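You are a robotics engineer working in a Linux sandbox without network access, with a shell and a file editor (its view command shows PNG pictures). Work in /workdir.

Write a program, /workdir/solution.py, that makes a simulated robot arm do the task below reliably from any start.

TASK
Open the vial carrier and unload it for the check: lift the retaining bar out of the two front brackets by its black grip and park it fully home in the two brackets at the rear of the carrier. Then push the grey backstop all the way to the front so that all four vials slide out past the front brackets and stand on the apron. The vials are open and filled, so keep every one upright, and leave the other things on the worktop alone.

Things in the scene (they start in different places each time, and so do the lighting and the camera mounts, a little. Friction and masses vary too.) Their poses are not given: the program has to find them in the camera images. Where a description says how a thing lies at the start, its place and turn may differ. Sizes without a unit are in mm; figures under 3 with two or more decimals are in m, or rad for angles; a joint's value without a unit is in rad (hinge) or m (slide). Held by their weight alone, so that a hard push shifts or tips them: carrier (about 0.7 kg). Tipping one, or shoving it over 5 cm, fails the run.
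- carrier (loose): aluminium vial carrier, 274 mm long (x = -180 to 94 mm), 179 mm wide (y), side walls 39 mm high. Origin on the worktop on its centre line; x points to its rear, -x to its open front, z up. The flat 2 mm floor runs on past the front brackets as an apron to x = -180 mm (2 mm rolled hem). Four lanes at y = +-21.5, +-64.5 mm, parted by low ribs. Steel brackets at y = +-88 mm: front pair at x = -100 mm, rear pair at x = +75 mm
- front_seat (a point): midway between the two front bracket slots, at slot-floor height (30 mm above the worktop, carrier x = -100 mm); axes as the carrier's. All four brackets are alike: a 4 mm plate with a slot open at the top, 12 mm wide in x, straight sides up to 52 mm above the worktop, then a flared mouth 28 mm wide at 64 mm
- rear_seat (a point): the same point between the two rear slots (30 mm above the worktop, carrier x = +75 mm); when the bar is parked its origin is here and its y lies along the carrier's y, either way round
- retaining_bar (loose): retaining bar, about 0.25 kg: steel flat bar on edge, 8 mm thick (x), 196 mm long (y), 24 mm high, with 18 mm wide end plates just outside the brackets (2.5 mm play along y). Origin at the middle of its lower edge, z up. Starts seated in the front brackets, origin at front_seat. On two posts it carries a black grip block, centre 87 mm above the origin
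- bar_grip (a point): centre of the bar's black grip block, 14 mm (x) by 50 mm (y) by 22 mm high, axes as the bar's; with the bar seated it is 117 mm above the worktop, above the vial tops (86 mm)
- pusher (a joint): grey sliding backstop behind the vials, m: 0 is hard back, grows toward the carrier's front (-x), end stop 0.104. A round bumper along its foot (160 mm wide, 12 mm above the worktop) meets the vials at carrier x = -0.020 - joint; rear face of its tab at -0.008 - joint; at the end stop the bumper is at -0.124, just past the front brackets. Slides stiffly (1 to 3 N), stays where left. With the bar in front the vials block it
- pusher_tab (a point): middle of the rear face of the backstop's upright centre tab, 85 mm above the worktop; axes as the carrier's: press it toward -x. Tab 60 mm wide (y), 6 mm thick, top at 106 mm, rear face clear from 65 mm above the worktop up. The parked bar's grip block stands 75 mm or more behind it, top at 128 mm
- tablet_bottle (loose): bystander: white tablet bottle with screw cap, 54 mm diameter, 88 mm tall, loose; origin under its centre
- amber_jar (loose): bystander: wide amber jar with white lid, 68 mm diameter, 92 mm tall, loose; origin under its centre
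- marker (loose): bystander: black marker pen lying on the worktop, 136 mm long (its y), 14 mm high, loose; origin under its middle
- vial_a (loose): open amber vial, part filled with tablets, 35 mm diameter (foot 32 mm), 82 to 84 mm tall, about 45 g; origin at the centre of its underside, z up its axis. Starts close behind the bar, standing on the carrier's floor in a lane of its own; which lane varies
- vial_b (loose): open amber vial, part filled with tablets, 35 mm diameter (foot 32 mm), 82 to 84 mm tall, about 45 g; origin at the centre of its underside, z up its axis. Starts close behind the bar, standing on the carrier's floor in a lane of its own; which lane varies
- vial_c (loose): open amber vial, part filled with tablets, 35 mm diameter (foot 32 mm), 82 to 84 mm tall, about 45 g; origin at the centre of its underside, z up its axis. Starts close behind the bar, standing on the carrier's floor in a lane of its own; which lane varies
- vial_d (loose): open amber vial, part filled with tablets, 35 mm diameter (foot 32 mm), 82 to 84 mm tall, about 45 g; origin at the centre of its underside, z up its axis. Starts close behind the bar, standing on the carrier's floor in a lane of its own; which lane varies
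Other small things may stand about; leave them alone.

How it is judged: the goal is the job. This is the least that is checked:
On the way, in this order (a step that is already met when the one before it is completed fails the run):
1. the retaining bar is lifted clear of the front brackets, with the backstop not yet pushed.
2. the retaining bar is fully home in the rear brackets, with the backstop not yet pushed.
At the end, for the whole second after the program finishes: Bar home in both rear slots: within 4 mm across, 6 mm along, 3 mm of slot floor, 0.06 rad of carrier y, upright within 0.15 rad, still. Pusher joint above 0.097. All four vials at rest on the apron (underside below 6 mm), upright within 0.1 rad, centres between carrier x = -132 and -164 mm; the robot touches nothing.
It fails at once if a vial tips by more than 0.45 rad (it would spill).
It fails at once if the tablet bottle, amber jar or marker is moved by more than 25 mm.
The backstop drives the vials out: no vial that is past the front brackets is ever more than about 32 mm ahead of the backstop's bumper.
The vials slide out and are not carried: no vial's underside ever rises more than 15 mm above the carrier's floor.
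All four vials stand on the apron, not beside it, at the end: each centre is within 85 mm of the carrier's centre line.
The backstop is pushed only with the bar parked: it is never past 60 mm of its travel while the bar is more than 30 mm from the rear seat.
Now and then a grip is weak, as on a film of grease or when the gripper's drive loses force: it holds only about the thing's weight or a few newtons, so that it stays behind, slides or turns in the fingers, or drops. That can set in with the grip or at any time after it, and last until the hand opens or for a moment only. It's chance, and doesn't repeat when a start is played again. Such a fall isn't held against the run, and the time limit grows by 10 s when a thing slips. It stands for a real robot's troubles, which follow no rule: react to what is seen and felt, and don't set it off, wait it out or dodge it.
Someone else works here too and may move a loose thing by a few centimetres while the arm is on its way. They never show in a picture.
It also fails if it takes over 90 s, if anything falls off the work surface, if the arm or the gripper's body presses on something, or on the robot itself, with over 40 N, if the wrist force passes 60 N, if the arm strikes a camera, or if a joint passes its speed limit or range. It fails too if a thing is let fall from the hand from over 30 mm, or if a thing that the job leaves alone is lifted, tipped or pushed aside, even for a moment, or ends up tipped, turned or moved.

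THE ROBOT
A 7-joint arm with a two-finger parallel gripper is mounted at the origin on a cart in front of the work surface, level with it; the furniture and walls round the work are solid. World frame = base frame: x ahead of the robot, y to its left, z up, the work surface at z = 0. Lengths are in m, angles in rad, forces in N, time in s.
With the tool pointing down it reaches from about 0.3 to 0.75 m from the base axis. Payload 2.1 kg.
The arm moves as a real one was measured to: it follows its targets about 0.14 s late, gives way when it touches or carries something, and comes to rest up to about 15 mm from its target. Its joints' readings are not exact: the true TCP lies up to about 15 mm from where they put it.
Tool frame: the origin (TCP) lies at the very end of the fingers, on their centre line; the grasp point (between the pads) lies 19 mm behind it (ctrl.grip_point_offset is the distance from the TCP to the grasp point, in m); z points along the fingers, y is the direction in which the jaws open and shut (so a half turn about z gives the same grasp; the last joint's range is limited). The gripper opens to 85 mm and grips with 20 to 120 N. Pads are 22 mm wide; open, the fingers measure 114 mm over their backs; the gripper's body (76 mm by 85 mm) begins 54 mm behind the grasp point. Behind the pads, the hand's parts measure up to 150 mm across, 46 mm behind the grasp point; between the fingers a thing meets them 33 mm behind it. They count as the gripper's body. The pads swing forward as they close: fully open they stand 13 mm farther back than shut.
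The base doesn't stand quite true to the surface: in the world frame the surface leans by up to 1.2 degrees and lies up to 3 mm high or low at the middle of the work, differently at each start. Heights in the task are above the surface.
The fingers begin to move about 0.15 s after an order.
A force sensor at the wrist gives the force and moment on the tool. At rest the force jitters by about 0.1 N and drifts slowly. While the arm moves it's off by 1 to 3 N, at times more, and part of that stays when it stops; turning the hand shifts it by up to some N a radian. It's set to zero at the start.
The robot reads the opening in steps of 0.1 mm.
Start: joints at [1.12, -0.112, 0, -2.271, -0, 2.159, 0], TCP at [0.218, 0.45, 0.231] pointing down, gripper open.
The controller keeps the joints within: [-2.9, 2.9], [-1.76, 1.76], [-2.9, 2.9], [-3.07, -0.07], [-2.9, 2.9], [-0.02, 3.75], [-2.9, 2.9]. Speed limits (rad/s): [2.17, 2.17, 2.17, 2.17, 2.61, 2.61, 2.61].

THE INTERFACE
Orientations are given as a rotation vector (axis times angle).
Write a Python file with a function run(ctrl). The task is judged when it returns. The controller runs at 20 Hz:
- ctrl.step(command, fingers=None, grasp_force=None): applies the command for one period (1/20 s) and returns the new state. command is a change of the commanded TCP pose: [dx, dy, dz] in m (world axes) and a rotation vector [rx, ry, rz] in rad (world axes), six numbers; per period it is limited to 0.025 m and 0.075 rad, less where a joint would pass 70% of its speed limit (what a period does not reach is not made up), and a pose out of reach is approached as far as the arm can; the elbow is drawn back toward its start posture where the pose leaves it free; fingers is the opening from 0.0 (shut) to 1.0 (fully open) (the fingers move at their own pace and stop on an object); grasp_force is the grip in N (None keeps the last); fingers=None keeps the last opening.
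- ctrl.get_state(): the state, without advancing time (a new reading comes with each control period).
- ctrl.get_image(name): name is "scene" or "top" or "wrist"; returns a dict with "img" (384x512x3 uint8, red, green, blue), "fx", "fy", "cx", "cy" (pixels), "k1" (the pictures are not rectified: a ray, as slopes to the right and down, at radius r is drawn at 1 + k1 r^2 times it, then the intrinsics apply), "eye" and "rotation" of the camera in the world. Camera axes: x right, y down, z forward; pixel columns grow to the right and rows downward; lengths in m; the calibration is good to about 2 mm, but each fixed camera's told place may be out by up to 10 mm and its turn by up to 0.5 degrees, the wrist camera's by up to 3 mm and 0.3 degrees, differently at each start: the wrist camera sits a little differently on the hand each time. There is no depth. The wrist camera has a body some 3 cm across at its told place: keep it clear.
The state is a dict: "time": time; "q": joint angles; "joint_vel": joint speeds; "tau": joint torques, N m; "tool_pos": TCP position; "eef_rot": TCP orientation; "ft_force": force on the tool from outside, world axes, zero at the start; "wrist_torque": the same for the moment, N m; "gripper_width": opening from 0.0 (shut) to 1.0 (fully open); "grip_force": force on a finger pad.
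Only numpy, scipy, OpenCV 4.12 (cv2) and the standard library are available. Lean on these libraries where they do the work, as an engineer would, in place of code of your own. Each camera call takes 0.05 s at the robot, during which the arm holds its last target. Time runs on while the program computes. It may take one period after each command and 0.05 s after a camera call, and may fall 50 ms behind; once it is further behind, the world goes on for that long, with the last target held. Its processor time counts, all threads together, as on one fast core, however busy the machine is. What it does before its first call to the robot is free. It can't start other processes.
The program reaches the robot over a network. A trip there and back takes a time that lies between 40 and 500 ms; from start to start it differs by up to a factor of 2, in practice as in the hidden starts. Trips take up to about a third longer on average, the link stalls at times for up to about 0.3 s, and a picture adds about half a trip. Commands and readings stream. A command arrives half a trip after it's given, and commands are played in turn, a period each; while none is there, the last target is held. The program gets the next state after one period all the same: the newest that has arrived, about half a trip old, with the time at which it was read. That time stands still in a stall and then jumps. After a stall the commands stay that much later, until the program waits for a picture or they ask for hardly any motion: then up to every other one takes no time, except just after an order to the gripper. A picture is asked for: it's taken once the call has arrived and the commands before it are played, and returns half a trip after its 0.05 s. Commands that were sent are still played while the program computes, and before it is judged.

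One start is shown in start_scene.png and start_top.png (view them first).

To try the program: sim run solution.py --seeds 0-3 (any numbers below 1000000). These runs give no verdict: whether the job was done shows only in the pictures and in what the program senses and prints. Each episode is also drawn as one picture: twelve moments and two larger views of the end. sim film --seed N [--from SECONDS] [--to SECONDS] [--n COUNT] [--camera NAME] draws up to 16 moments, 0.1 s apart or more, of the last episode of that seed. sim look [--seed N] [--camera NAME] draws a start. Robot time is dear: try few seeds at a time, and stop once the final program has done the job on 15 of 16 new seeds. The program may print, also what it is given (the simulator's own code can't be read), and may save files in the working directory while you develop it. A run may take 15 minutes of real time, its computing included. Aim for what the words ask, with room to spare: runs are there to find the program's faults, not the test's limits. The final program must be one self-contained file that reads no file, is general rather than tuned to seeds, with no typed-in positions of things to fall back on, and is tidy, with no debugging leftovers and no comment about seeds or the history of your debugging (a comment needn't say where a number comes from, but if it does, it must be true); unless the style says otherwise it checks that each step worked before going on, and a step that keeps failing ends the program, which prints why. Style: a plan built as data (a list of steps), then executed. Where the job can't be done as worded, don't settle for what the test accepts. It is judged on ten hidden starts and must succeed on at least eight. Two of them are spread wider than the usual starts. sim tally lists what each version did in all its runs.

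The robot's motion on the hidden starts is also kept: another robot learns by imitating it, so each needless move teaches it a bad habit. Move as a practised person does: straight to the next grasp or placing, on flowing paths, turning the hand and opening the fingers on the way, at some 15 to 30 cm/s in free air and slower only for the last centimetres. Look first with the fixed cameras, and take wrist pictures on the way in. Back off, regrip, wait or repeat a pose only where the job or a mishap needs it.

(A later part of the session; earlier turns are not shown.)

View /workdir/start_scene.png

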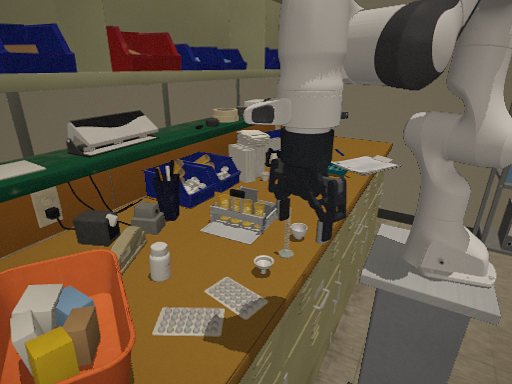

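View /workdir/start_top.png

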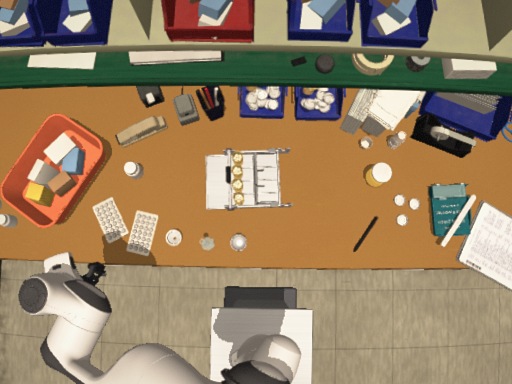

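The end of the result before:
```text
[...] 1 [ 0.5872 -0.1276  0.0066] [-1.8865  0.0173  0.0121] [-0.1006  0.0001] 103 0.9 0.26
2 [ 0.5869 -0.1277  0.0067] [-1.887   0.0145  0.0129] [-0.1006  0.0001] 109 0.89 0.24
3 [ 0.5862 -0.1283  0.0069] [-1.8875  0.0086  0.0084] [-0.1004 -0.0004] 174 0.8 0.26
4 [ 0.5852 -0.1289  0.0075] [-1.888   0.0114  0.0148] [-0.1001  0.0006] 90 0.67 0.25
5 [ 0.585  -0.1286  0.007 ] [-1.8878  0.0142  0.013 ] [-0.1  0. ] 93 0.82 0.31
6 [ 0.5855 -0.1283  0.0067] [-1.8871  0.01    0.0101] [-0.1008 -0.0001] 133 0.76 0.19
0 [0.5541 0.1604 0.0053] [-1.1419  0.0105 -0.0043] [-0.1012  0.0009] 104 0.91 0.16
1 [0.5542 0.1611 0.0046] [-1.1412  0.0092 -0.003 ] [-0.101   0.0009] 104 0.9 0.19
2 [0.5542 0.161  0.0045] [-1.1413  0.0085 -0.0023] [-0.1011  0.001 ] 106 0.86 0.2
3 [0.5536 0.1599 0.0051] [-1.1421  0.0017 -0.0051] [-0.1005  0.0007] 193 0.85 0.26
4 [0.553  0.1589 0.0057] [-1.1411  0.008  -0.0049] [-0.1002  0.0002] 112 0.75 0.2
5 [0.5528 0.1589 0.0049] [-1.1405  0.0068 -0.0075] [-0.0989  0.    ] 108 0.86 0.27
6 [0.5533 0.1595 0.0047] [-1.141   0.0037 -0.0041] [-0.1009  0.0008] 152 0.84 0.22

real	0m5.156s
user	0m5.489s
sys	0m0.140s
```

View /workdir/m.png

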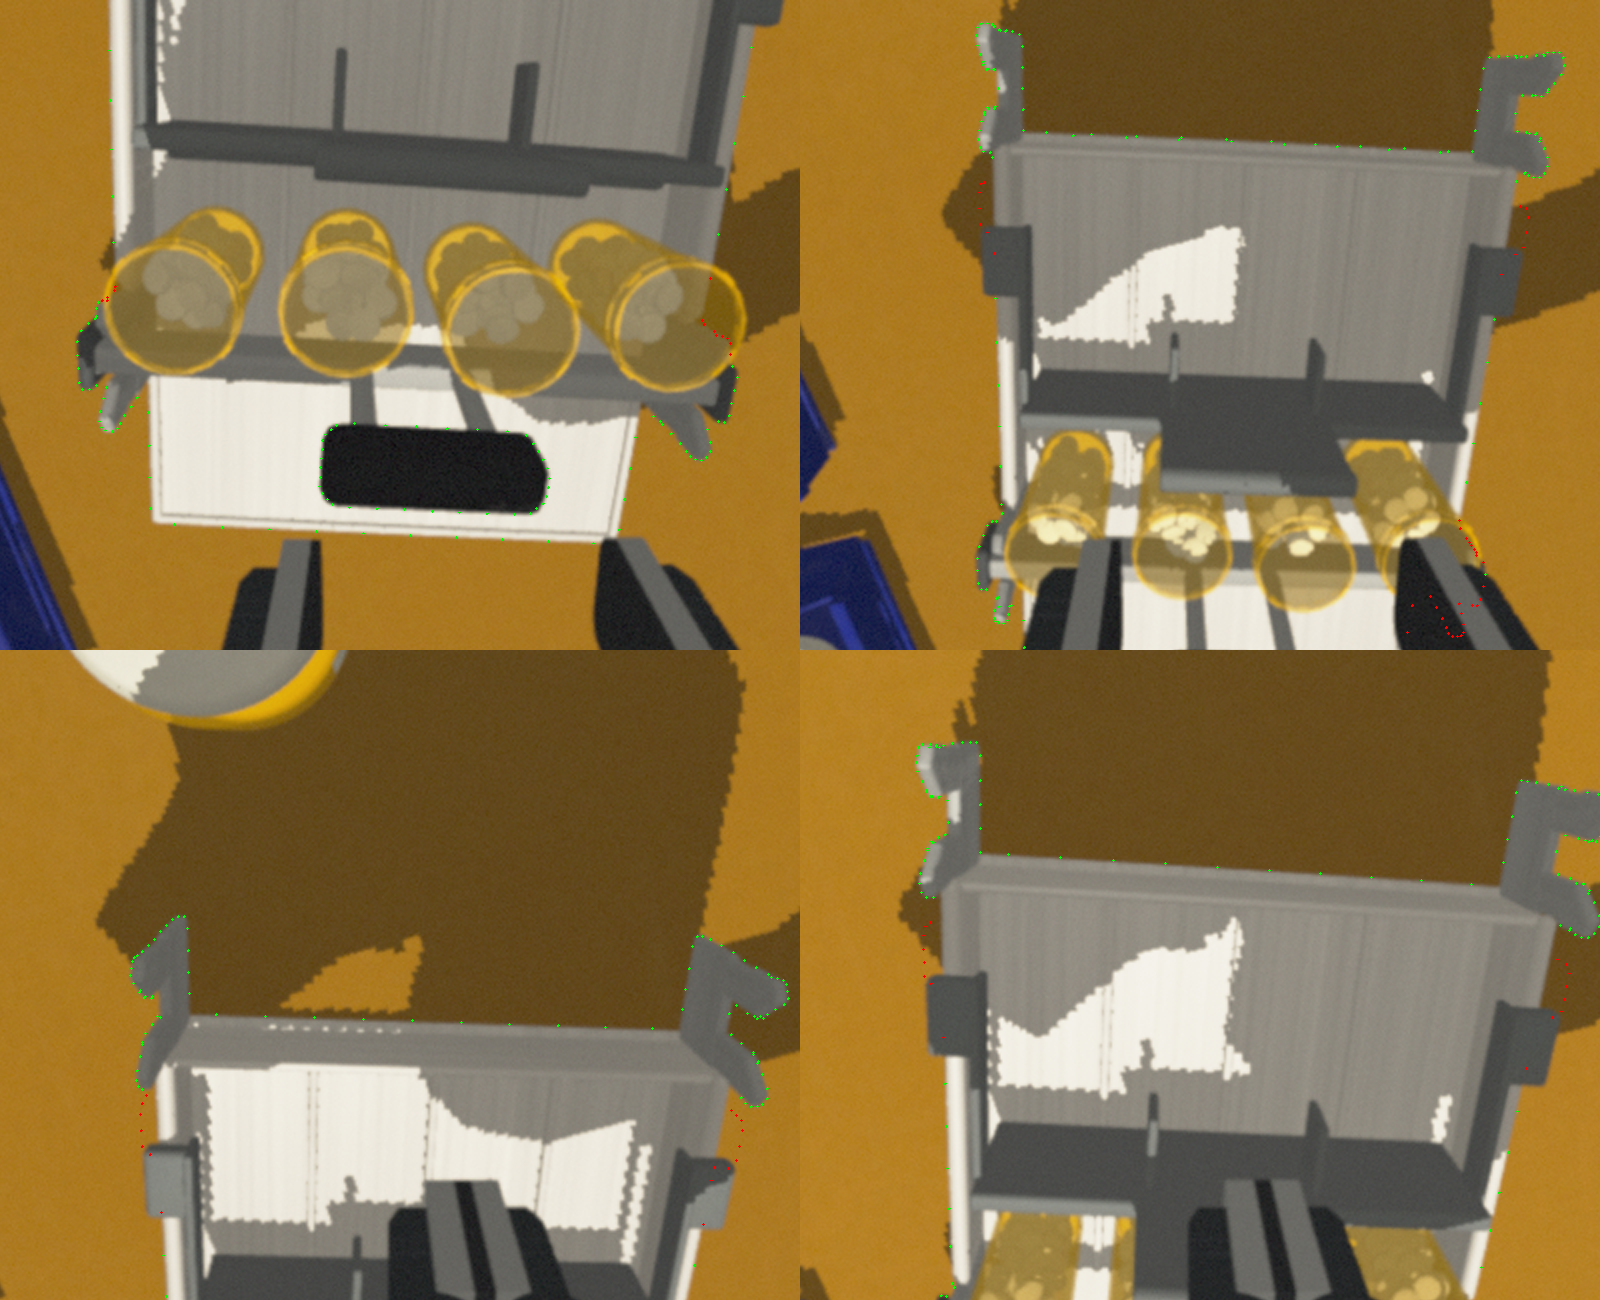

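```bash
cd /workdir; cat >> cal.py <<'E'
out=[]
for i,z in ((2,.104),(9,.104),(16,.104),(3,.044),(10,.044),(17,.044)):
    V=views[i]; x=np.arange(.06,-.06,-.00025); y=np.arange(-.11,.11,.00025); X,Y=np.meshgrid(x,y,indexing='ij')
    uv=V['v'].project(apply(V['T'],np.dstack([X,Y,X*0+z]))).astype(np.float32)
    im=cv2.remap(V['v'].img[...,::-1],uv[...,0],uv[...,1],cv2.INTER_CUBIC)
    for k in range(0,480,40): cv2.line(im,(0,k),(880,k),(0,255,0) if k!=240 else (0,0,255)); cv2.putText(im,str(60-k//4),(0,k+12),0,.45,(255,255,255))
    out.append(im)
cv2.imwrite('m.png',np.hstack([np.vstack(out[:3]),np.vstack(out[3:])]))
E
python3 cal.py >/dev/null
```

View /workdir/m.png

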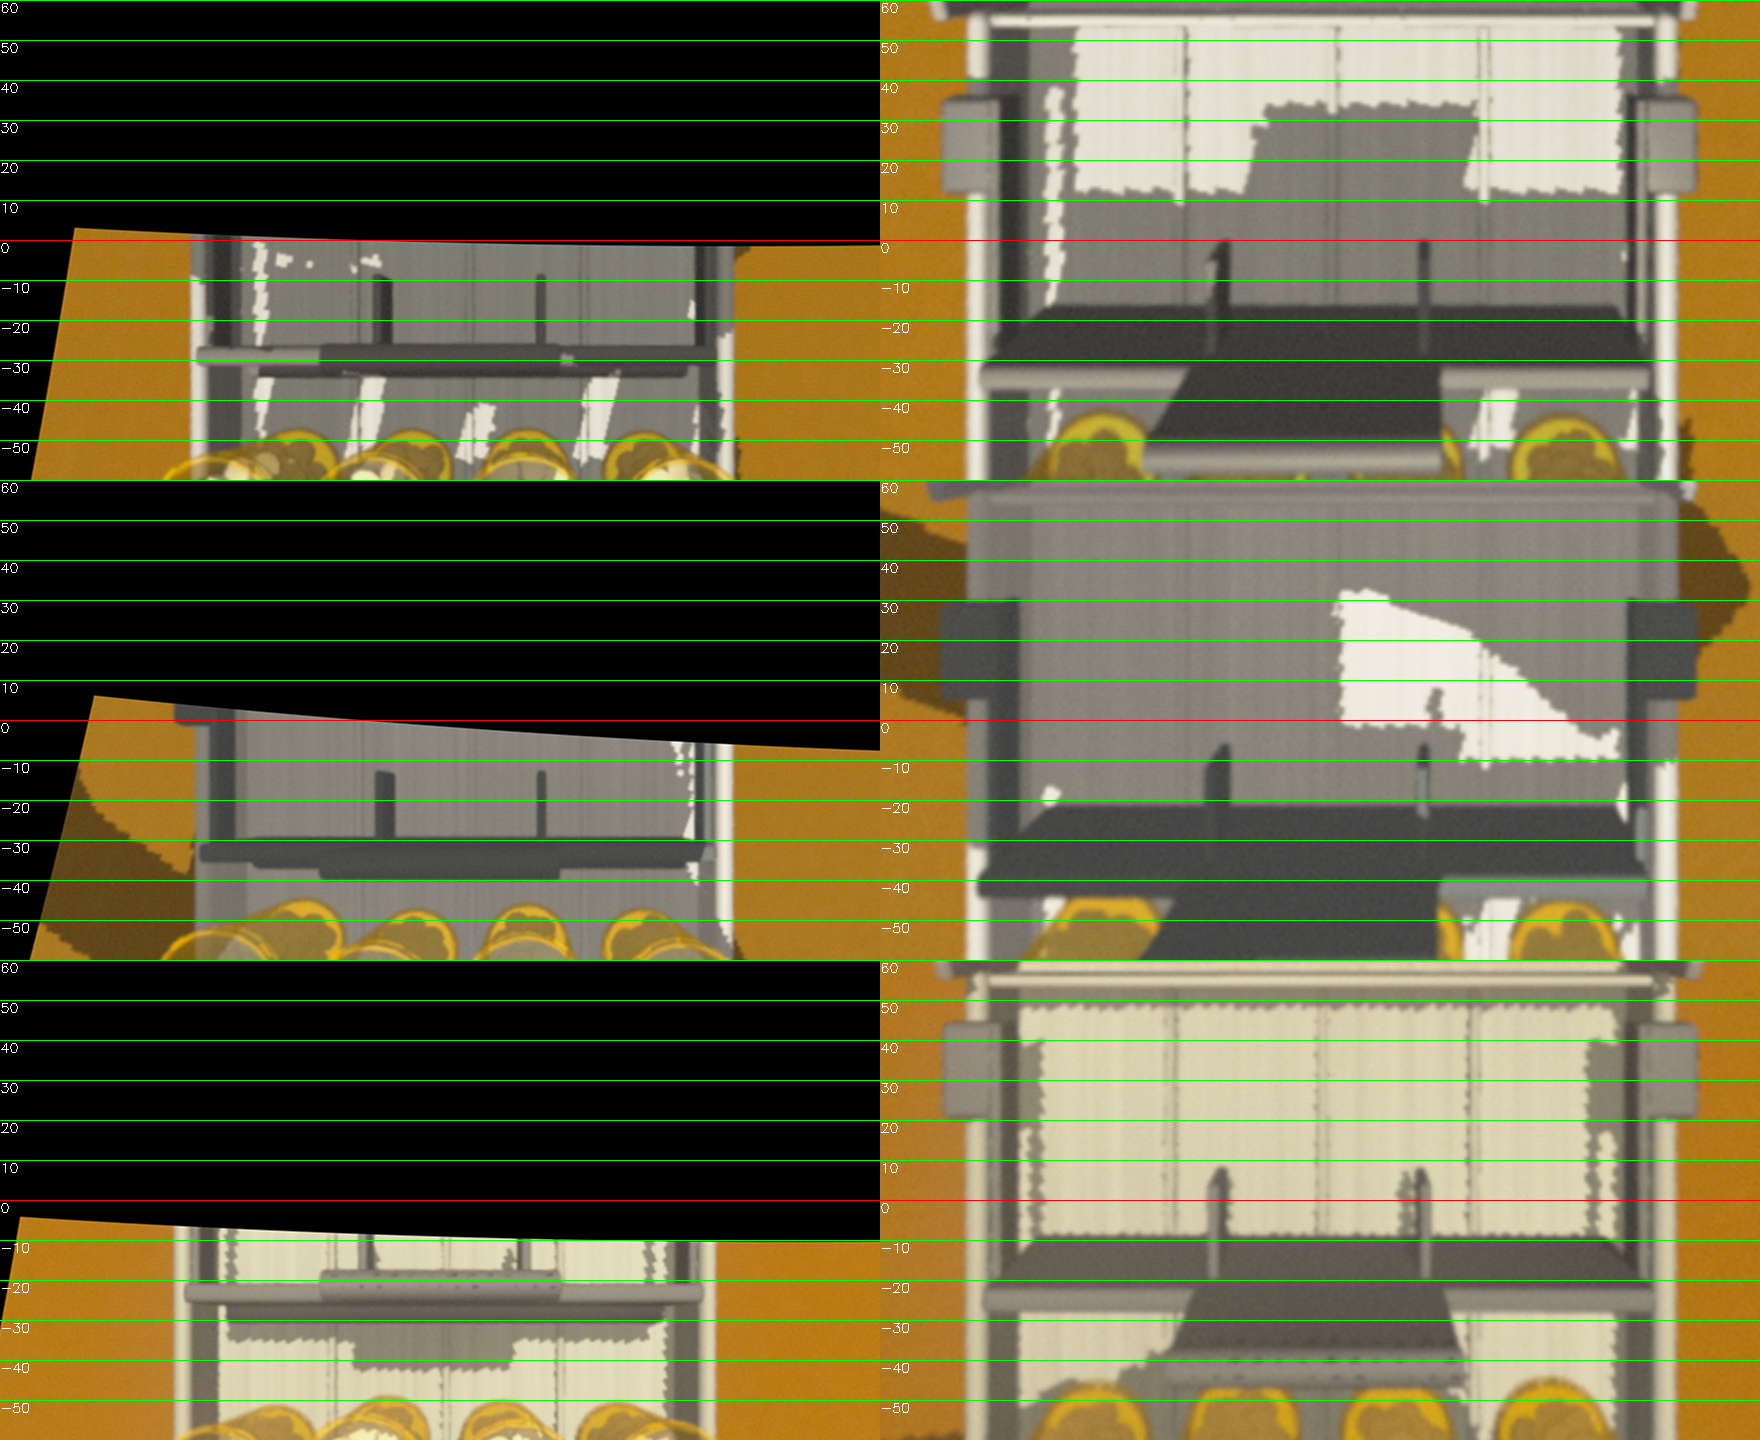

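```bash
cd /workdir; cat > solution.py <<'E'
"""Open the vial carrier: park its retaining bar in the rear brackets, then push the vials out.

The top camera finds the carrier roughly. Everything finer comes from fitting the outlines of the
carrier and the bar to wrist pictures, so errors in the arm's readings cancel. The job is the list
PLAN at the end of the file; each step checks its result and names the step to resume from.

Poses are 4x4 matrices in the world frame, lengths in m (part drawings in mm), angles in rad.
"""
from collections import Counter, namedtuple
from itertools import product

import cv2
import numpy as np
from numpy.linalg import inv, norm
from scipy.spatial.transform import Rotation

PERIOD = 0.05


class StepFailed(Exception):
    """A step's check found that the step did not work."""


# ---------------------------------------------------------------- poses

def frame(position=(0, 0, 0), turn=(0, 0, 0)):
    pose = np.eye(4)
    pose[:3, :3] = Rotation.from_rotvec(turn).as_matrix()
    pose[:3, 3] = position
    return pose


def apply(pose, points):
    return np.asarray(points) @ pose[:3, :3].T + pose[:3, 3]


def twist(start, end):
    """The shift and the rotation vector, in world axes, that take one pose to another."""
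    turn = Rotation.from_matrix(end[:3, :3] @ start[:3, :3].T).as_rotvec()
    return np.r_[end[:3, 3] - start[:3, 3], turn]


def moved(pose, change):
    """The pose after a twist."""
    result = frame(pose[:3, 3] + change[:3], change[3:])
    result[:3, :3] = result[:3, :3] @ pose[:3, :3]
    return result


def offset(reference, pose):
    """The shift and the rotation vector of a pose in the axes of a reference pose."""
    return twist(np.eye(4), inv(reference) @ pose)


# ---------------------------------------------------------------- the things

def box(xs, ys, zs):
    return np.array(list(product(xs, ys, zs))) / 1000


def plate(profile, ys):
    return np.array([(x, y, z) for x, z in profile for y in ys]) / 1000


def both_sides(part):
    return [part, part * (1, -1, 1)]


def brackets(x):
    parts = both_sides(box((x - 19, x + 19), (86, 90), (2.5, 30)))
    for s in (-1, 1):
        parts += both_sides(box((x + s * 6, x + s * 18.3), (86, 90), (30, 52)))
        flare = [(x + s * 6, 52), (x + s * 14, 64), (x + s * 19, 61), (x + s * 18.3, 52)]
        parts += both_sides(plate(flare, (86, 90)))
    return parts


# Each thing is a list of convex parts, each part given by its corners.
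CARRIER = [box((-180, -90), (-89.5, 89.5), (0, 4.3)),
           box((-100, 59.2), (-86, 86), (0, 37)),
           box((-88, 60.6), (-90.8, 90.8), (35.4, 38.4))] + brackets(-100) + brackets(75)
CLIPS = both_sides(box((31, 55), (80, 94.3), (36, 44.5)))  # the backstop's, riding on the side walls
BAR = [box((-4, 4), (-94, 94), (0, 24))] + both_sides(box((-8.4, 8.4), (94, 98), (0, 24.3)))
GRIP = [np.vstack([box((-7, 7), (-21.5, 21.5), (79.5, 94.5)),
                   box((-3.5, 3.5), (-25, 25), (79.5, 94.5)),
                   box((-3.5, 3.5), (-21.5, 21.5), (76, 98))])]

FRONT_SEAT = frame((-0.100, 0, 0.030))
REAR_SEAT = frame((0.075, 0, 0.030))
GRIP_CENTRE = np.array([0, 0, 0.087])
GRIP_LENGTH = 0.050
TAB_X = -0.008
FULL_TRAVEL = 0.104
LANES = (-0.0645, -0.0215, 0.0215, 0.0645)

JAW_SPAN = 0.085
PAD_HALF_WIDTH = 0.011
GRIP_FORCE = 70
BAR_WEIGHT = 2.5
PUSH_FORCE = 3.0

# Fingers down, jaws along the bar, wrist camera on the carrier's rear side.
HAND_DOWN = frame(turn=(0, np.pi, 0))
GRASP = frame((0, 0, 0.067)) @ HAND_DOWN  # the tool's pose in the bar's frame


def fingers(opening):
    """The two fingers as convex parts in the tool frame, to tell what they hide."""
    y = opening * 500
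    pad = box((-12, 12), (y - 1, y + 16), (-50, 1 - 12 * (opening / JAW_SPAN) ** 2))
    links = np.vstack([box((-16, 16), (y - 1, y + 30), (-38,)), box((-20, 20), (0, 75), (-70,))])
    return both_sides(pad) + both_sides(links)


# ---------------------------------------------------------------- seeing

class View:
    """One picture with its camera model."""

    def __init__(self, shot):
        self.pose = frame(shot["eye"], shot["rotation"])
        self.focal = np.array([shot["fx"], shot["fy"]])
        self.centre = np.array([shot["cx"], shot["cy"]])
        self.k1 = shot["k1"]
        rgb = shot["img"].astype(np.float32)
        self.size = np.array(rgb.shape[1::-1])
        self.value = np.maximum(np.maximum(rgb[..., 0], rgb[..., 1]), rgb[..., 2])
        self.amber = rgb[..., 0] - rgb[..., 2]
        # The worktop is saturated orange, in sun and in shadow alike; metal is not.
        self.grey = np.clip((0.5 - abs(self.amber) / (self.value + 1)) / 0.2, 0, 1)
        self.dark = np.clip((90 - self.value) / 40, 0, 1)

    def slopes(self, points):
        local = (points - self.pose[:3, 3]) @ self.pose[:3, :3]
        return local[..., :2] / np.maximum(local[..., 2:], 0.01)

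    def project(self, points):
        slopes = self.slopes(points)
        radius2 = np.minimum((slopes ** 2).sum(-1, keepdims=True), 1.5)
        return slopes * (1 + self.k1 * radius2) * self.focal + self.centre

    def sample(self, layer, points):
        """A layer's values at a 2-D array of world points; NaN outside the picture."""
        return read(layer, self.project(points))


def read(layer, pixels):
    return cv2.remap(layer, pixels.astype(np.float32), None, cv2.INTER_LINEAR, borderValue=np.nan)


def outline(view, parts, others=()):
    """Points on the parts' outline that no part covers, with their outward normals in the picture
    and the index of the part that each lies on."""
    border = 16
    covered = np.zeros(view.size[::-1] + 2 * border, np.uint8)
    found = []
    for index, corners in enumerate([*parts, *others]):
        flat = (view.slopes(corners) * view.focal + view.centre + border).astype(np.float32)
        a = cv2.convexHull(flat, returnPoints=False)[:, 0]
        cv2.fillConvexPoly(covered, np.round(flat[a] * 16).astype(np.int32), 1, shift=4)
        if index >= len(parts):
            continue
        b = np.roll(a, -1)
        along = flat[b] - flat[a]
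        length = norm(along, axis=1)
        count = np.where(length > 3, np.ceil(0.7 * np.sqrt(length)), 0).astype(int)
        edge = np.repeat(np.arange(len(a)), count)
        t = ((np.arange(len(edge)) - (np.cumsum(count) - count)[edge] + 0.5) / count[edge])[:, None]
        found.append((corners[a[edge]] * (1 - t) + corners[b[edge]] * t,
                      along[edge, ::-1] * (1, -1) / length[edge, None],
                      np.full(len(edge), index), flat[a[edge]] + t * along[edge]))
    points, normals, owner, flat = map(np.concatenate, zip(*found))
    keep = ((flat > border + 3) & (flat < view.size + border - 3)).all(1)
    for distance in (2, 4):
        x, y = np.round(flat[keep] + distance * normals[keep]).astype(int).T
        keep[keep] = covered[y, x] == 0
    return points[keep], normals[keep], owner[keep]


def edge_offsets(view, points, normals, reach, black):
    """How far along each normal the nearest matching edge lies, in pixels; NaN if there is none.
    A matching edge goes from metal to worktop or, if `black`, from black to anything lighter."""
    if not len(points):
        return np.zeros(0)
    span = np.arange(-reach - 2.5, reach + 2.6, 0.5)
    line = view.project(points)[:, None] + span[:, None] * normals[:, None]
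    value = read(view.value, line)
    signal = value if black else read(view.amber, line)
    rise = signal[:, 10:] - signal[:, :-10]
    if black:
        right_kind = (value[:, :-10] < 75) & (rise > 0.4 * value[:, :-10] + 12)
    else:
        saturation = signal / (value + 1)
        right_kind = (saturation[:, :-10] < 0.3) & (saturation[:, 10:] > 0.45) & (rise > 20)
    before, slope, after = (signal[:, k + 2:k - 8] - signal[:, k:k - 10] for k in (3, 4, 5))
    match = right_kind & (slope >= before) & (slope > after) & (slope > 0.2 * rise)
    peak = span[5:-5] + 0.25 * (before - after) / np.minimum(before - 2 * slope + after, -1e-6)
    nearest = np.where(match, abs(peak), np.inf).argmin(1)
    return np.where(match, peak, np.nan)[np.arange(len(points)), nearest]


Fit = namedtuple("Fit", "pose matched share")


def fit_outline(view, guess, spread, parts, black_parts, others, hand, reaches):
    """Refine a thing's pose until its outline lies on the picture's edges. `spread` tells how far
    the guess may be out along and about the thing's axes; `others` and `hand` are world parts."""
    pose = guess
    for reach in reaches:
        metal, black = ([apply(pose, p) for p in group] for group in (parts, black_parts))
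        sets = [(*outline(view, metal, black + others + hand)[:2], False)]
        if black:
            sets.append((*outline(view, black, hand)[:2], True))
        gaps = np.concatenate([edge_offsets(view, p, n, reach, kind) for p, n, kind in sets])
        seen = np.isfinite(gaps)
        points, normals = (np.concatenate([s[k] for s in sets])[seen] for k in (0, 1))
        local = apply(inv(pose), points)
        pixels = view.project(points)
        nudges = [pose @ frame(d[:3], d[3:]) for d in 1e-5 * np.eye(6)]
        jacobian = np.array([((view.project(apply(n, local)) - pixels) * normals).sum(1)
                             for n in nudges]).T / 1e-5
        prior, noise, left = np.diag(1 / np.square(spread)), reach / 4, gaps[seen]
        for _ in range(5):
            weighted = jacobian.T / (noise ** 2 + left ** 2)
            change = np.linalg.solve(weighted @ jacobian + prior,
                                     weighted @ gaps[seen] - prior @ offset(guess, pose))
            left = gaps[seen] - jacobian @ change
        pose = pose @ frame(change[:3], change[3:])
    matched = int((abs(left) < 1).sum())
    return Fit(pose, matched, matched / max(len(gaps), 1))


def find_carrier_from_above(view):
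    """The carrier's rough pose: a grey rectangle on the worktop, with the black grip over it."""
    cell, half, middle = 0.005, 42, -0.06
    xs, ys = np.arange(0.15, 0.95, cell), np.arange(-0.65, 0.65, cell)
    grid = np.dstack([*np.meshgrid(xs, ys, indexing="ij"), np.zeros((len(xs), len(ys)))])
    grey = np.nan_to_num(view.sample(view.grey, grid + (0, 0, 0.01)))
    dark = np.nan_to_num(view.sample(view.dark, grid + (0, 0, 0.125)))
    u, v = np.mgrid[-half:half + 1, -half:half + 1] * cell
    best, best_pose = -np.inf, None
    for yaw in np.radians(np.arange(0, 360, 5)):
        x = u * np.cos(yaw) + v * np.sin(yaw) + middle
        y = abs(v * np.cos(yaw) - u * np.sin(yaw))
        body = (x > -0.18) & (x < 0.06) & (y < 0.09)
        ring = (x > -0.205) & (x < 0.085) & (y < 0.115) & ~body
        body &= abs(x + 0.077) > 0.015  # the vials are amber
        grip = (abs(x + 0.1) < 0.008) & (y < 0.025)
        score = cv2.matchTemplate(grey, np.float32(body / body.sum() - ring / ring.sum()), cv2.TM_CCORR)
        score += cv2.matchTemplate(dark, np.float32(0.3 * grip / grip.sum()), cv2.TM_CCORR)
        _, peak, _, (j, i) = cv2.minMaxLoc(score)
        if peak > best:
            best = peak
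            best_pose = frame(grid[i + half, j + half], (0, 0, yaw)) @ frame((-middle, 0, 0))
    return best_pose if best > 0.6 else None


def search_carrier(view, guess):
    """The pose near a guess at which the carrier's rim best parts grey from worktop."""
    across = np.linspace(-0.07, 0.07, 8)
    rim = [((x, s * 0.0895, 0), (0, s, 0)) for x in np.linspace(-0.172, -0.135, 3) for s in (-1, 1)]
    rim += [((x, s * 0.091, 0.037), (0, s, 0)) for x in np.linspace(-0.05, 0.05, 6) for s in (-1, 1)]
    rim += [((-0.18, y, 0), (-1, 0, 0)) for y in across] + [((0.06, y, 0.01), (1, 0, 0)) for y in across]
    points, outward = np.array(rim).transpose(1, 0, 2)
    probes = np.vstack([points - 0.007 * outward, points + 0.007 * outward])
    steps = np.arange(-0.072, 0.073, 0.006)
    shifts = np.array(list(product(steps, steps, [0])))
    grey = cv2.GaussianBlur(view.grey, (0, 0), 4)
    best, best_pose = -np.inf, guess
    for yaw in np.radians(np.arange(-20, 21, 4)):
        turned = guess @ frame(turn=(0, 0, yaw))
        places = apply(turned, probes) + (shifts @ turned[:3, :3].T)[:, None]
        inside, outside = np.hsplit(view.sample(grey, places), 2)
        score = np.nansum(inside - outside, axis=1) - 20 * norm(shifts, axis=1)
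        if score.max() > best:
            best, best_pose = score.max(), turned @ frame(shifts[score.argmax()])
    return best_pose


def read_travel(view, carrier):
    """The backstop's travel, from where its clips stick out of the side walls; None if unseen."""
    step = 0.0005
    xs = np.arange(0.066, -0.090, -step)
    lines = np.array([[(x, y, 0.044) for x in xs] for y in (-0.0928, 0.0928)])
    grey = np.nan_to_num(view.sample(view.grey, apply(carrier, lines)), nan=0.5).mean(0)
    kernel = np.r_[np.full(8, -1 / 16), np.full(48, 1 / 48), np.full(8, -1 / 16)]
    score = np.correlate(grey, kernel)
    return 0.055 - (xs[score.argmax() + 8] + step / 2) if score.max() > 0.35 else None


# ---------------------------------------------------------------- the arm

# Link table (a, d, alpha), and a model of the arm's give: springs at the joints and at the flange,
# against dry friction in each joint (lower and upper torque).
LINKS = [(0, 0.333, 0), (0, 0, -np.pi / 2), (0, 0.316, np.pi / 2), (0.0825, 0, np.pi / 2),
         (-0.0825, 0.384, -np.pi / 2), (0, 0, np.pi / 2), (0.088, 0, np.pi / 2)]
FLANGE, TOOL_LENGTH = 0.107, 0.2804
JOINT_STIFFNESS = np.diag([40, 30, 50, 25, 35, 25, 10])
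FLANGE_STIFFNESS = np.diag([400, 400, 400, 15, 15, 15])
FRICTION = np.array([[-0.35, -2.25, -0.85, -0.05, -0.85, -0.46, -0.28],
                     [0.80, -0.50, 0.40, 1.35, 0.85, 0.47, 0.42]])
ELBOW_RETURN = 0.033  # per period


def kinematics(q):
    """The tool's pose and the Jacobians of the tool and of the flange."""
    pose, axes, origins = np.eye(4), [], []
    for (a, d, alpha), angle in zip(LINKS, q):
        ca, sa, c, s = np.cos(alpha), np.sin(alpha), np.cos(angle), np.sin(angle)
        pose = pose @ np.array([[c, -s, 0, a], [s * ca, c * ca, -sa, -d * sa],
                                [s * sa, c * sa, ca, d * ca], [0, 0, 0, 1]])
        axes.append(pose[:3, 2])
        origins.append(pose[:3, 3])
    tool, flange = (np.hstack([np.cross(axes, apply(pose, (0, 0, length)) - origins), axes]).T
                    for length in (TOOL_LENGTH, FLANGE))
    return pose @ frame((0, 0, TOOL_LENGTH)), tool, flange


# A path's corner: the speed up to it, and the jaw opening to order on reaching it.
Waypoint = namedtuple("Waypoint", "pose speed opening", defaults=[None])


class Arm:
    """Moves the tool along smooth paths, commanding ahead of them by the give that is expected."""

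    def __init__(self, ctrl):
        self.ctrl = ctrl
        self.state = ctrl.get_state()
        self.goal = self.command = self.pose
        self.q = np.array(self.state["q"])
        self.friction = np.zeros(7)
        self.load = np.zeros(3)           # the outside force expected on the tool
        self.trim = np.zeros(6)           # the rest error that the model leaves
        self.lead = np.zeros(6)
        self.order = None

    @property
    def pose(self):
        return frame(self.state["tool_pos"], self.state["eef_rot"])

    @property
    def opening(self):
        return self.state["gripper_width"] * JAW_SPAN

    def set_jaws(self, opening):
        self.order = opening / JAW_SPAN

    def step(self, goal):
        pose, jacobian, flange = kinematics(self.q)
        inverse = np.linalg.pinv(jacobian, rcond=0.02)
        elbow = (np.eye(7) - inverse @ jacobian)[2] * self.q[2] * ELBOW_RETURN
        change = inverse @ twist(pose, goal) - elbow
        self.q += change
        band = FRICTION[1] - FRICTION[0]
        self.friction = np.clip(self.friction + band * np.clip(change / 0.004, -0.35, 0.35), *FRICTION)
        stiffness = JOINT_STIFFNESS + flange.T @ FLANGE_STIFFNESS @ flange
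        give = jacobian @ np.linalg.solve(stiffness, self.friction - jacobian[:3].T @ self.load)
        self.lead += 0.5 * (give - self.lead)
        command = moved(goal, self.lead + self.trim)
        self.state = self.ctrl.step(twist(self.command, command), self.order, GRIP_FORCE)
        self.goal, self.command, self.order = goal, command, None

    def hold(self, seconds, until=lambda: False):
        for _ in range(round(seconds / PERIOD)):
            if until():
                return True
            self.step(self.goal)
        return until()

    def move(self, waypoints, stop=lambda: False, blend=0.4):
        """Follow a path with its corners and ends rounded over `blend` seconds.
        Returns False if `stop` cut it short."""
        start, times, corners, orders = self.goal, [0], [np.zeros(6)], {}
        for pose, speed, opening in waypoints:
            corners.append(twist(start, pose))
            leg = corners[-1] - corners[-2]
            times.append(times[-1] + max(norm(leg[:3]) / speed, norm(leg[3:]) / 0.8, 0.01))
            if opening is not None:
                orders[int((times[-1] + blend / 2) / PERIOD)] = opening
        window = np.hanning(round(blend / PERIOD) + 2)[1:-1]
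        clock = np.arange(2 - len(window), times[-1] / PERIOD + len(window)) * PERIOD
        path = [np.convolve(np.interp(clock, times, axis), window / window.sum(), "valid")
                for axis in np.transpose(corners)]
        for index, change in enumerate(np.transpose(path)):
            if stop():
                return False
            if index in orders:
                self.set_jaws(orders[index])
            self.step(moved(start, change))
        return True

    def look(self):
        """A wrist picture, taken as the arm comes to rest."""
        self.hold(0.15)
        view = View(self.ctrl.get_image("wrist"))
        self.state = self.ctrl.get_state()
        return view

    def absorb_error(self):
        """Carry on from where the tool came to rest, so that the next move makes up the difference."""
        self.goal, self.q = self.pose, np.array(self.state["q"])
        self.trim = twist(self.goal, self.command) - self.lead

    def hand(self):
        return [apply(self.pose, part) for part in fingers(self.opening)]


# ---------------------------------------------------------------- the job

FAST, BRISK, NEAR, CAREFUL = 0.30, 0.20, 0.10, 0.06  # m/s


class Job:
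    """What is known of the scene, and the steps of the plan."""

    def __init__(self, ctrl):
        self.ctrl = ctrl
        self.arm = Arm(ctrl)
        self.carrier = None
        self.bar = None
        self.travel = 0.0

    def over_carrier(self, x, z):
        return self.carrier @ frame((x, 0, z)) @ HAND_DOWN

    def holds_bar(self):
        return abs(self.arm.opening - GRIP_LENGTH) < 0.005

    def see_carrier(self, view, bar=None):
        """Update the carrier's pose. The bar is at `bar` or, without it, in the front seat."""
        guess = search_carrier(view, self.carrier)
        for reaches in ((14, 8), (5, 3, 2.5)):
            where = guess @ FRONT_SEAT if bar is None else bar
            others = [apply(where, part) for part in BAR + GRIP]
            others += [apply(guess, part - (self.travel, 0, 0)) for part in CLIPS]
            fit = fit_outline(view, guess, (0.01, 0.01, 0.01, 0.015, 0.015, 0.05), CARRIER, [],
                              others, self.arm.hand(), reaches)
            guess = fit.pose
            travel = read_travel(view, guess)
            self.travel = self.travel if travel is None else travel
        if fit.matched < 30 or fit.share < 0.4:
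            raise StepFailed("the wrist camera does not show the carrier")
        self.carrier = fit.pose

    def fit_bar(self, view, guess, spread):
        others = [apply(self.carrier, part) for part in CARRIER]
        return fit_outline(view, guess, spread, BAR, GRIP, others, self.arm.hand(), (10, 6, 3, 2.5))

    def see_bar(self, view, guess, spread):
        fit = self.fit_bar(view, guess, spread)
        if fit.matched < 15 or fit.share < 0.5:
            raise StepFailed("the bar is not where it should be")
        self.bar = fit.pose

    def find_carrier(self):
        self.carrier = find_carrier_from_above(View(self.ctrl.get_image("top")))
        if self.carrier is None:
            raise StepFailed("the top camera does not show the carrier")

    def approach(self):
        self.arm.move([Waypoint(self.over_carrier(-0.095, 0.175), FAST)], blend=0.7)
        view = self.arm.look()
        self.arm.absorb_error()
        self.see_carrier(view)
        self.see_bar(view, self.carrier @ FRONT_SEAT, (0.003, 0.003, 0.001, 0.005, 0.03, 0.02))

    def grasp_bar(self):
        arm = self.arm
        grasp = self.bar @ GRASP
        arm.move([Waypoint(grasp @ frame((0, 0, -0.035)), BRISK), Waypoint(grasp, NEAR)])
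        view = arm.look()
        self.see_carrier(view)
        self.see_bar(view, self.carrier @ FRONT_SEAT, (0.003, 0.003, 0.001, 0.005, 0.03, 0.02))
        error = offset(self.bar @ GRASP, arm.pose)
        if norm(error[:3]) > 0.007:
            raise StepFailed("the grip is not between the fingers")
        arm.set_jaws(0)
        if not arm.hold(2.0, lambda: self.holds_bar() and arm.state["grip_force"] > GRIP_FORCE / 2):
            raise StepFailed("no firm grip")
        self.in_hand = inv(arm.pose) @ self.bar
        self.in_hand[1, 3] = 0

    def hand_for_bar(self, x, z):
        return self.carrier @ frame((x, 0, z)) @ inv(self.in_hand)

    def carry_bar(self):
        arm = self.arm
        arm.goal = arm.goal
        arm.load = np.array([0, 0, -BAR_WEIGHT])
        route = [(-0.100, 0.055, NEAR), (-0.106, 0.120, BRISK), (-0.070, 0.138, BRISK),
                 (0.030, 0.138, BRISK), (0.075, 0.115, BRISK), (0.075, 0.080, BRISK)]
        if not arm.move([Waypoint(self.hand_for_bar(x, z), speed) for x, z, speed in route],
                        stop=lambda: not self.holds_bar()):
            raise StepFailed("the bar slipped out")
        view = arm.look()
        arm.absorb_error()
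        self.see_carrier(view, arm.pose @ self.in_hand)
        self.see_bar(view, arm.pose @ self.in_hand, (0.005, 0.004, 0.005, 0.01, 0.05, 0.02))
        self.in_hand = inv(arm.pose) @ self.bar

    def seat_bar(self):
        arm = self.arm
        arm.move([Waypoint(self.hand_for_bar(0.075, 0.068), CAREFUL),
                  Waypoint(self.hand_for_bar(0.075, 0.028), CAREFUL)])
        view = arm.look()
        self.see_carrier(view, arm.pose @ self.in_hand)
        self.see_bar(view, arm.pose @ self.in_hand, (0.005, 0.004, 0.005, 0.01, 0.05, 0.02))
        error = offset(self.carrier @ REAR_SEAT, self.bar)
        if error[2] > 0.004:
            raise StepFailed("the bar is not home")

    def release_bar(self):
        arm = self.arm
        arm.set_jaws(0.072)
        arm.load = np.zeros(3)
        arm.hold(0.3)
        view = arm.look()
        self.see_carrier(view, self.bar)
        self.see_bar(view, self.bar, (0.003, 0.003, 0.003, 0.01, 0.05, 0.02))

    def push_backstop(self):
        arm = self.arm
        touch = TAB_X + PAD_HALF_WIDTH
        arm.move([Waypoint(self.over_carrier(0.042, 0.095), NEAR, 0.0),
                  Waypoint(self.over_carrier(touch - self.travel + 0.005, 0.085), CAREFUL),
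                  Waypoint(self.over_carrier(touch - FULL_TRAVEL - 0.008, 0.085), CAREFUL)])
        view = arm.look()
        self.see_carrier(view, self.bar)
        arm.move([Waypoint(self.over_carrier(-0.088, 0.095), NEAR),
                  Waypoint(self.over_carrier(-0.1, 0.21), BRISK)])
        view = arm.look()
        self.see_carrier(view, self.bar)


Step = namedtuple("Step", "name action")
PLAN = [Step("find", Job.find_carrier), Step("approach", Job.approach), Step("grasp", Job.grasp_bar),
        Step("carry", Job.carry_bar), Step("seat", Job.seat_bar), Step("release", Job.release_bar),
        Step("push", Job.push_backstop)]


def run(ctrl):
    job = Job(ctrl)
    for step in PLAN:
        try:
            step.action(job)
        except StepFailed as why:
            print(step.name, why)
            return
E
cat > dev.py <<'E'
import numpy as np, pickle, time, os, traceback
G={'__name__':'sol'}
exec(compile(open('/workdir/solution.py').read(),'solution.py','exec'),G)
class Rec:
    def __init__(s,c): s.c=c; s.log=[]; s.ims=[]; s.grip_point_offset=c.grip_point_offset; s.job=None; s.hook=None
    def get_state(s): return s.c.get_state()
    def step(s,d,f=None,g=None):
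        if s.hook: d,f,g=s.hook(s,d,f,g)
        st=s.c.step(d,f,g); a=s.job.arm; s.log.append(dict(st,d=np.array(d),f=f,goal=a.goal.copy(),fr=a.friction.copy(),nim=len(s.ims))); return st
    def get_image(s,n):
        im=s.c.get_image(n); j=s.job
        s.ims.append(dict(shot=im,name=n,state=s.c.get_state(),goal=j.arm.goal.copy(),cmd=j.arm.command.copy(),carrier=j.carrier,bar=j.bar,k=len(s.log)))
        if n=='wrist' and j.carrier is not None:
            st=s.c.get_state(); e=G['offset'](j.arm.goal,G['frame'](st['tool_pos'],st['eef_rot']))
            print(f"  t={st['time']:.2f} pic{len(s.ims)-1} track",fm(e),'F',st['ft_force'].round(1),'w',round(st['gripper_width']*85,1),round(st['grip_force']))
        return im
def fm(e): return ' '.join(f'{v*1000:.1f}' for v in e[:3])+' | '+' '.join(f'{v*1000:.0f}' for v in e[3:])
def run(ctrl,hook=None):
    r=Rec(ctrl); r.hook=hook; J=G['Job']; init=J.__init__
    def i2(s,c): init(s,c); r.job=s
    J.__init__=i2
    sc,sb=J.see_carrier,J.see_bar
    def sc2(s,*a,**k):
        old=s.carrier; t=time.process_time(); x=sc(s,*a,**k); print('     carrier moved',fm(G['offset'](old,s.carrier)),f'travel {s.travel*1000:.1f} cpu {time.process_time()-t:.2f}'); return x
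    def sb2(s,*a,**k):
        t=time.process_time(); x=sb(s,*a,**k); print('     bar in carrier',fm(G['offset'](s.carrier,s.bar)),'  in hand',fm(G['offset'](s.arm.pose@G['inv'](G['GRASP']),s.bar)),f'cpu {time.process_time()-t:.2f}'); return x
    J.see_carrier,J.see_bar=sc2,sb2
    try: G['run'](r)
    except Exception: traceback.print_exc(file=__import__('sys').stdout)
    fn=f"/workdir/d/r_{int(time.time())%100000}_{int(abs(r.ims[0]['shot']['eye'][0])*1e5)}.pkl"
    pickle.dump(dict(log=r.log,ims=r.ims),open(fn,'wb')); print(fn)
E
cat > t0.py <<'E'
from solution import *
import pickle,glob,time
np.set_printoptions(precision=4,suppress=True,linewidth=160)
class C:
    def get_state(s): return s.s
for f in sorted(glob.glob('d/p1_*')):
    d=pickle.load(open(f,'rb')); c=C(); c.s=d['ims'][0][1]; j=Job(c)
    j.carrier=find_carrier_from_above(View(d['top']))@frame((.03,-.03,0),(0,0,.1))
    for im,s in d['ims']:
        j.arm.state=s; v=View(im); t=time.time(); j.see_carrier(v); t=time.time()-t
        b=j.fit_bar(v,j.carrier@FRONT_SEAT,(0.003, 0.003, 0.001, 0.005, 0.03, 0.02))
        print(offset(np.eye(4),j.carrier),round(j.travel,4),round(t,3),offset(j.carrier,b.pose),b[1:])
E
python3 t0.py
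```

```text
[ 0.532  -0.0891  0.003   0.0229  0.0056 -1.8296] 0.0198 0.073 [-0.1013 -0.0009  0.0287 -0.0011  0.0039 -0.001 ] (48, 1.0)
[ 0.5325 -0.0888  0.0027  0.0215  0.0033 -1.8305] 0.0198 0.076 [-0.1008 -0.0011  0.0291  0.0001  0.0042  0.0006] (54, 0.9818181818181818)
[ 0.5324 -0.089   0.0023  0.0212  0.0043 -1.8302] 0.0198 0.072 [-0.1011 -0.0011  0.0295  0.001   0.0048  0.0009] (51, 0.9272727272727272)
[ 0.5319 -0.0895  0.0027  0.0156  0.0002 -1.8305] 0.0193 0.051 [-0.101  -0.0012  0.0298 -0.003   0.0126 -0.0003] (29, 0.9354838709677419)
[ 0.5312 -0.0901  0.0028  0.0159  0.0019 -1.8298] 0.0198 0.051 [-0.1  -0.    0.03 -0.   -0.    0.  ] (0, 0.0)
[ 0.5312 -0.0899  0.0023  0.0174  0.0023 -1.8293] 0.0198 0.067 [-0.1   0.    0.03  0.    0.    0.  ] (0, 0.0)
[ 0.5317 -0.0896  0.0023  0.0183 -0.0006 -1.8303] 0.0198 0.068 [-0.1   0.    0.03  0.   -0.    0.  ] (0, 0.0)
[ 0.5869 -0.1277  0.0075  0.0217 -0.0033 -1.888 ] 0.0258 0.074 [-0.1007  0.0002  0.029  -0.0019  0.002   0.0006] (49, 1.0)
[ 0.5871 -0.1277  0.0071  0.022  -0.0007 -1.8864] 0.0258 0.076 [-0.1008  0.0001  0.0292  0.0017  0.0014 -0.0003] (54, 0.9818181818181818)
[ 0.5869 -0.1278  0.0068  0.022  -0.0001 -1.8866] 0.0258 0.057 [-0.1008  0.0001  0.0296  0.002  -0.0008 -0.0004] (54, 0.9818181818181818)
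[ 0.5861 -0.1284  0.007   0.0123 -0.0031 -1.8873] 0.0258 0.051 [-0.1006 -0.0001  0.0301 -0.0004  0.0112  0.003 ] (26, 0.9629629629629629)
[ 0.5852 -0.1289  0.0072  0.0175 -0.0078 -1.8875] 0.0263 0.05 [-0.1   0.    0.03  0.    0.   -0.  ] (0, 0.0)
[ 0.5849 -0.1285  0.007   0.0201 -0.0019 -1.8868] 0.0263 0.052 [-0.1   0.    0.03  0.    0.   -0.  ] (0, 0.0)
[ 0.5855 -0.1284  0.0068  0.0161 -0.0043 -1.8872] 0.0258 0.057 [-0.1004 -0.      0.03    0.0001 -0.0003  0.0017] (2, 1.0)
[ 0.5543  0.1604  0.0058  0.0005  0.0095 -1.1411] 0.0113 0.05 [-0.1014  0.001   0.029   0.0012  0.0031 -0.0001] (47, 1.0)
[ 0.5543  0.1611  0.0049  0.0037  0.0086 -1.1413] 0.0113 0.052 [-0.1013  0.001   0.0295 -0.001   0.0021 -0.0005] (54, 1.0)
[ 0.5542  0.161   0.0045  0.0036  0.0088 -1.1412] 0.0113 0.052 [-0.1012  0.001   0.0297 -0.0007  0.0001 -0.001 ] (51, 0.9444444444444444)
[ 0.5536  0.1599  0.0054 -0.0036  0.0041 -1.1419] 0.0103 0.053 [-0.1006  0.0008  0.0297 -0.0021  0.0071  0.0059] (24, 0.96)
[ 0.5531  0.1589  0.0057 -0.0001  0.0082 -1.1415] 0.0108 0.052 [-0.1   0.    0.03 -0.    0.    0.  ] (0, 0.0)
[ 0.5528  0.1589  0.005  -0.0029  0.0099 -1.1404] 0.0113 0.057 [-0.1   0.    0.03 -0.    0.    0.  ] (0, 0.0)
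[ 0.5533  0.1594  0.0048 -0.0025  0.0057 -1.141 ] 0.0108 0.058 [-0.1004  0.0005  0.0301  0.0001 -0.0003  0.0025] (3, 1.0)
```

```bash
cd /workdir; sim run dev.py --seeds 0-1
```

```text
seed 0: ran (7.08 s, 0.12 s of it while the program computed)
  peaks (forces smoothed over 0.04 s; joint_speed as a share of its limit): {'wrist_N': 1.39, 'joint_speed': 0.28}
  printed:
      t=3.95 pic1 track 1.1 0.2 0.5 | -3 1 -2 F [-0.9  0.2  0. ] w 85.0 0
         carrier moved 4.9 4.5 7.0 | 10 15 34 travel 25.8 cpu 0.07
         bar in carrier -101.0 0.1 29.1 | 2 0 -0   in hand 0.7 0.3 -69.8 | 9 14 32 cpu 0.02
      t=5.62 pic2 track -1.2 -0.7 1.1 | 3 -4 1 F [-1.2  0.2  0.2] w 85.0 0
    grasp the wrist camera does not show the carrier
    /workdir/d/r_15272_30318.pkl
seed 1: ran (11.52 s, 0.08 s of it while the program computed)
  peaks (forces smoothed over 0.04 s; joint_speed as a share of its limit): {'wrist_N': 7.3, 'joint_speed': 0.53}
  printed:
      t=2.98 pic1 track -0.0 0.1 -0.4 | -4 -1 1 F [ 1.8  4.  -0.1] w 85.0 0
         carrier moved 19.1 6.4 4.8 | -1 9 -7 travel 0.0 cpu 0.07
         bar in carrier -101.2 0.9 29.6 | -2 2 1   in hand 13.0 7.4 -73.1 | -7 11 -5 cpu 0.01
      t=4.64 pic2 track -1.6 -0.0 1.8 | 6 -4 -3 F [ 2.1  3.8 -0. ] w 85.0 0
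         carrier moved 0.4 -0.4 -0.5 | -0 -1 -1 travel 0.0 cpu 0.07
         bar in carrier -101.4 0.9 30.3 | -3 4 2   in hand -1.6 -0.0 1.8 | 5 5 -2 cpu 0.02
      t=8.16 pic3 track -0.8 0.1 3.7 | 7 -3 -6 F [ 2.5  4.  -2.2] w 48.7 72
         carrier moved 1.0 -0.7 0.7 | -8 -2 -6 travel 11.3 cpu 0.05
         bar in carrier 75.9 2.9 75.4 | -1 -1 5   in hand 0.3 2.8 1.8 | 3 1 -8 cpu 0.01
      t=10.06 pic4 track 0.8 -0.4 -4.1 | -3 4 4 F [ 2.   3.8 -2.2] w 48.7 72
    seat the wrist camera does not show the carrier
    /workdir/d/r_15279_32044.pkl
seed 0 drawn, picture: /workdir/pics/film_7_0.png
seed 1 drawn, picture: /workdir/pics/film_7_1.png
2 run
```

```bash
cd /workdir; cat > show.py <<'E'
import sys,pickle,cv2,numpy as np
ims=[]
for a in sys.argv[1:]:
    f,_,k=a.partition(':'); d=pickle.load(open(f,'rb'))
    ks=[int(x) for x in k.split(',')] if k else range(1,len(d['ims']))
    ims+=[d['ims'][i]['shot']['img'][...,::-1] for i in ks]
while len(ims)%3: ims.append(ims[0]*0)
cv2.imwrite('m.png',np.vstack([np.hstack(ims[k:k+3]) for k in range(0,len(ims),3)]))
E
python3 show.py d/r_15272_30318.pkl d/r_15279_32044.pkl
```

View /workdir/m.png

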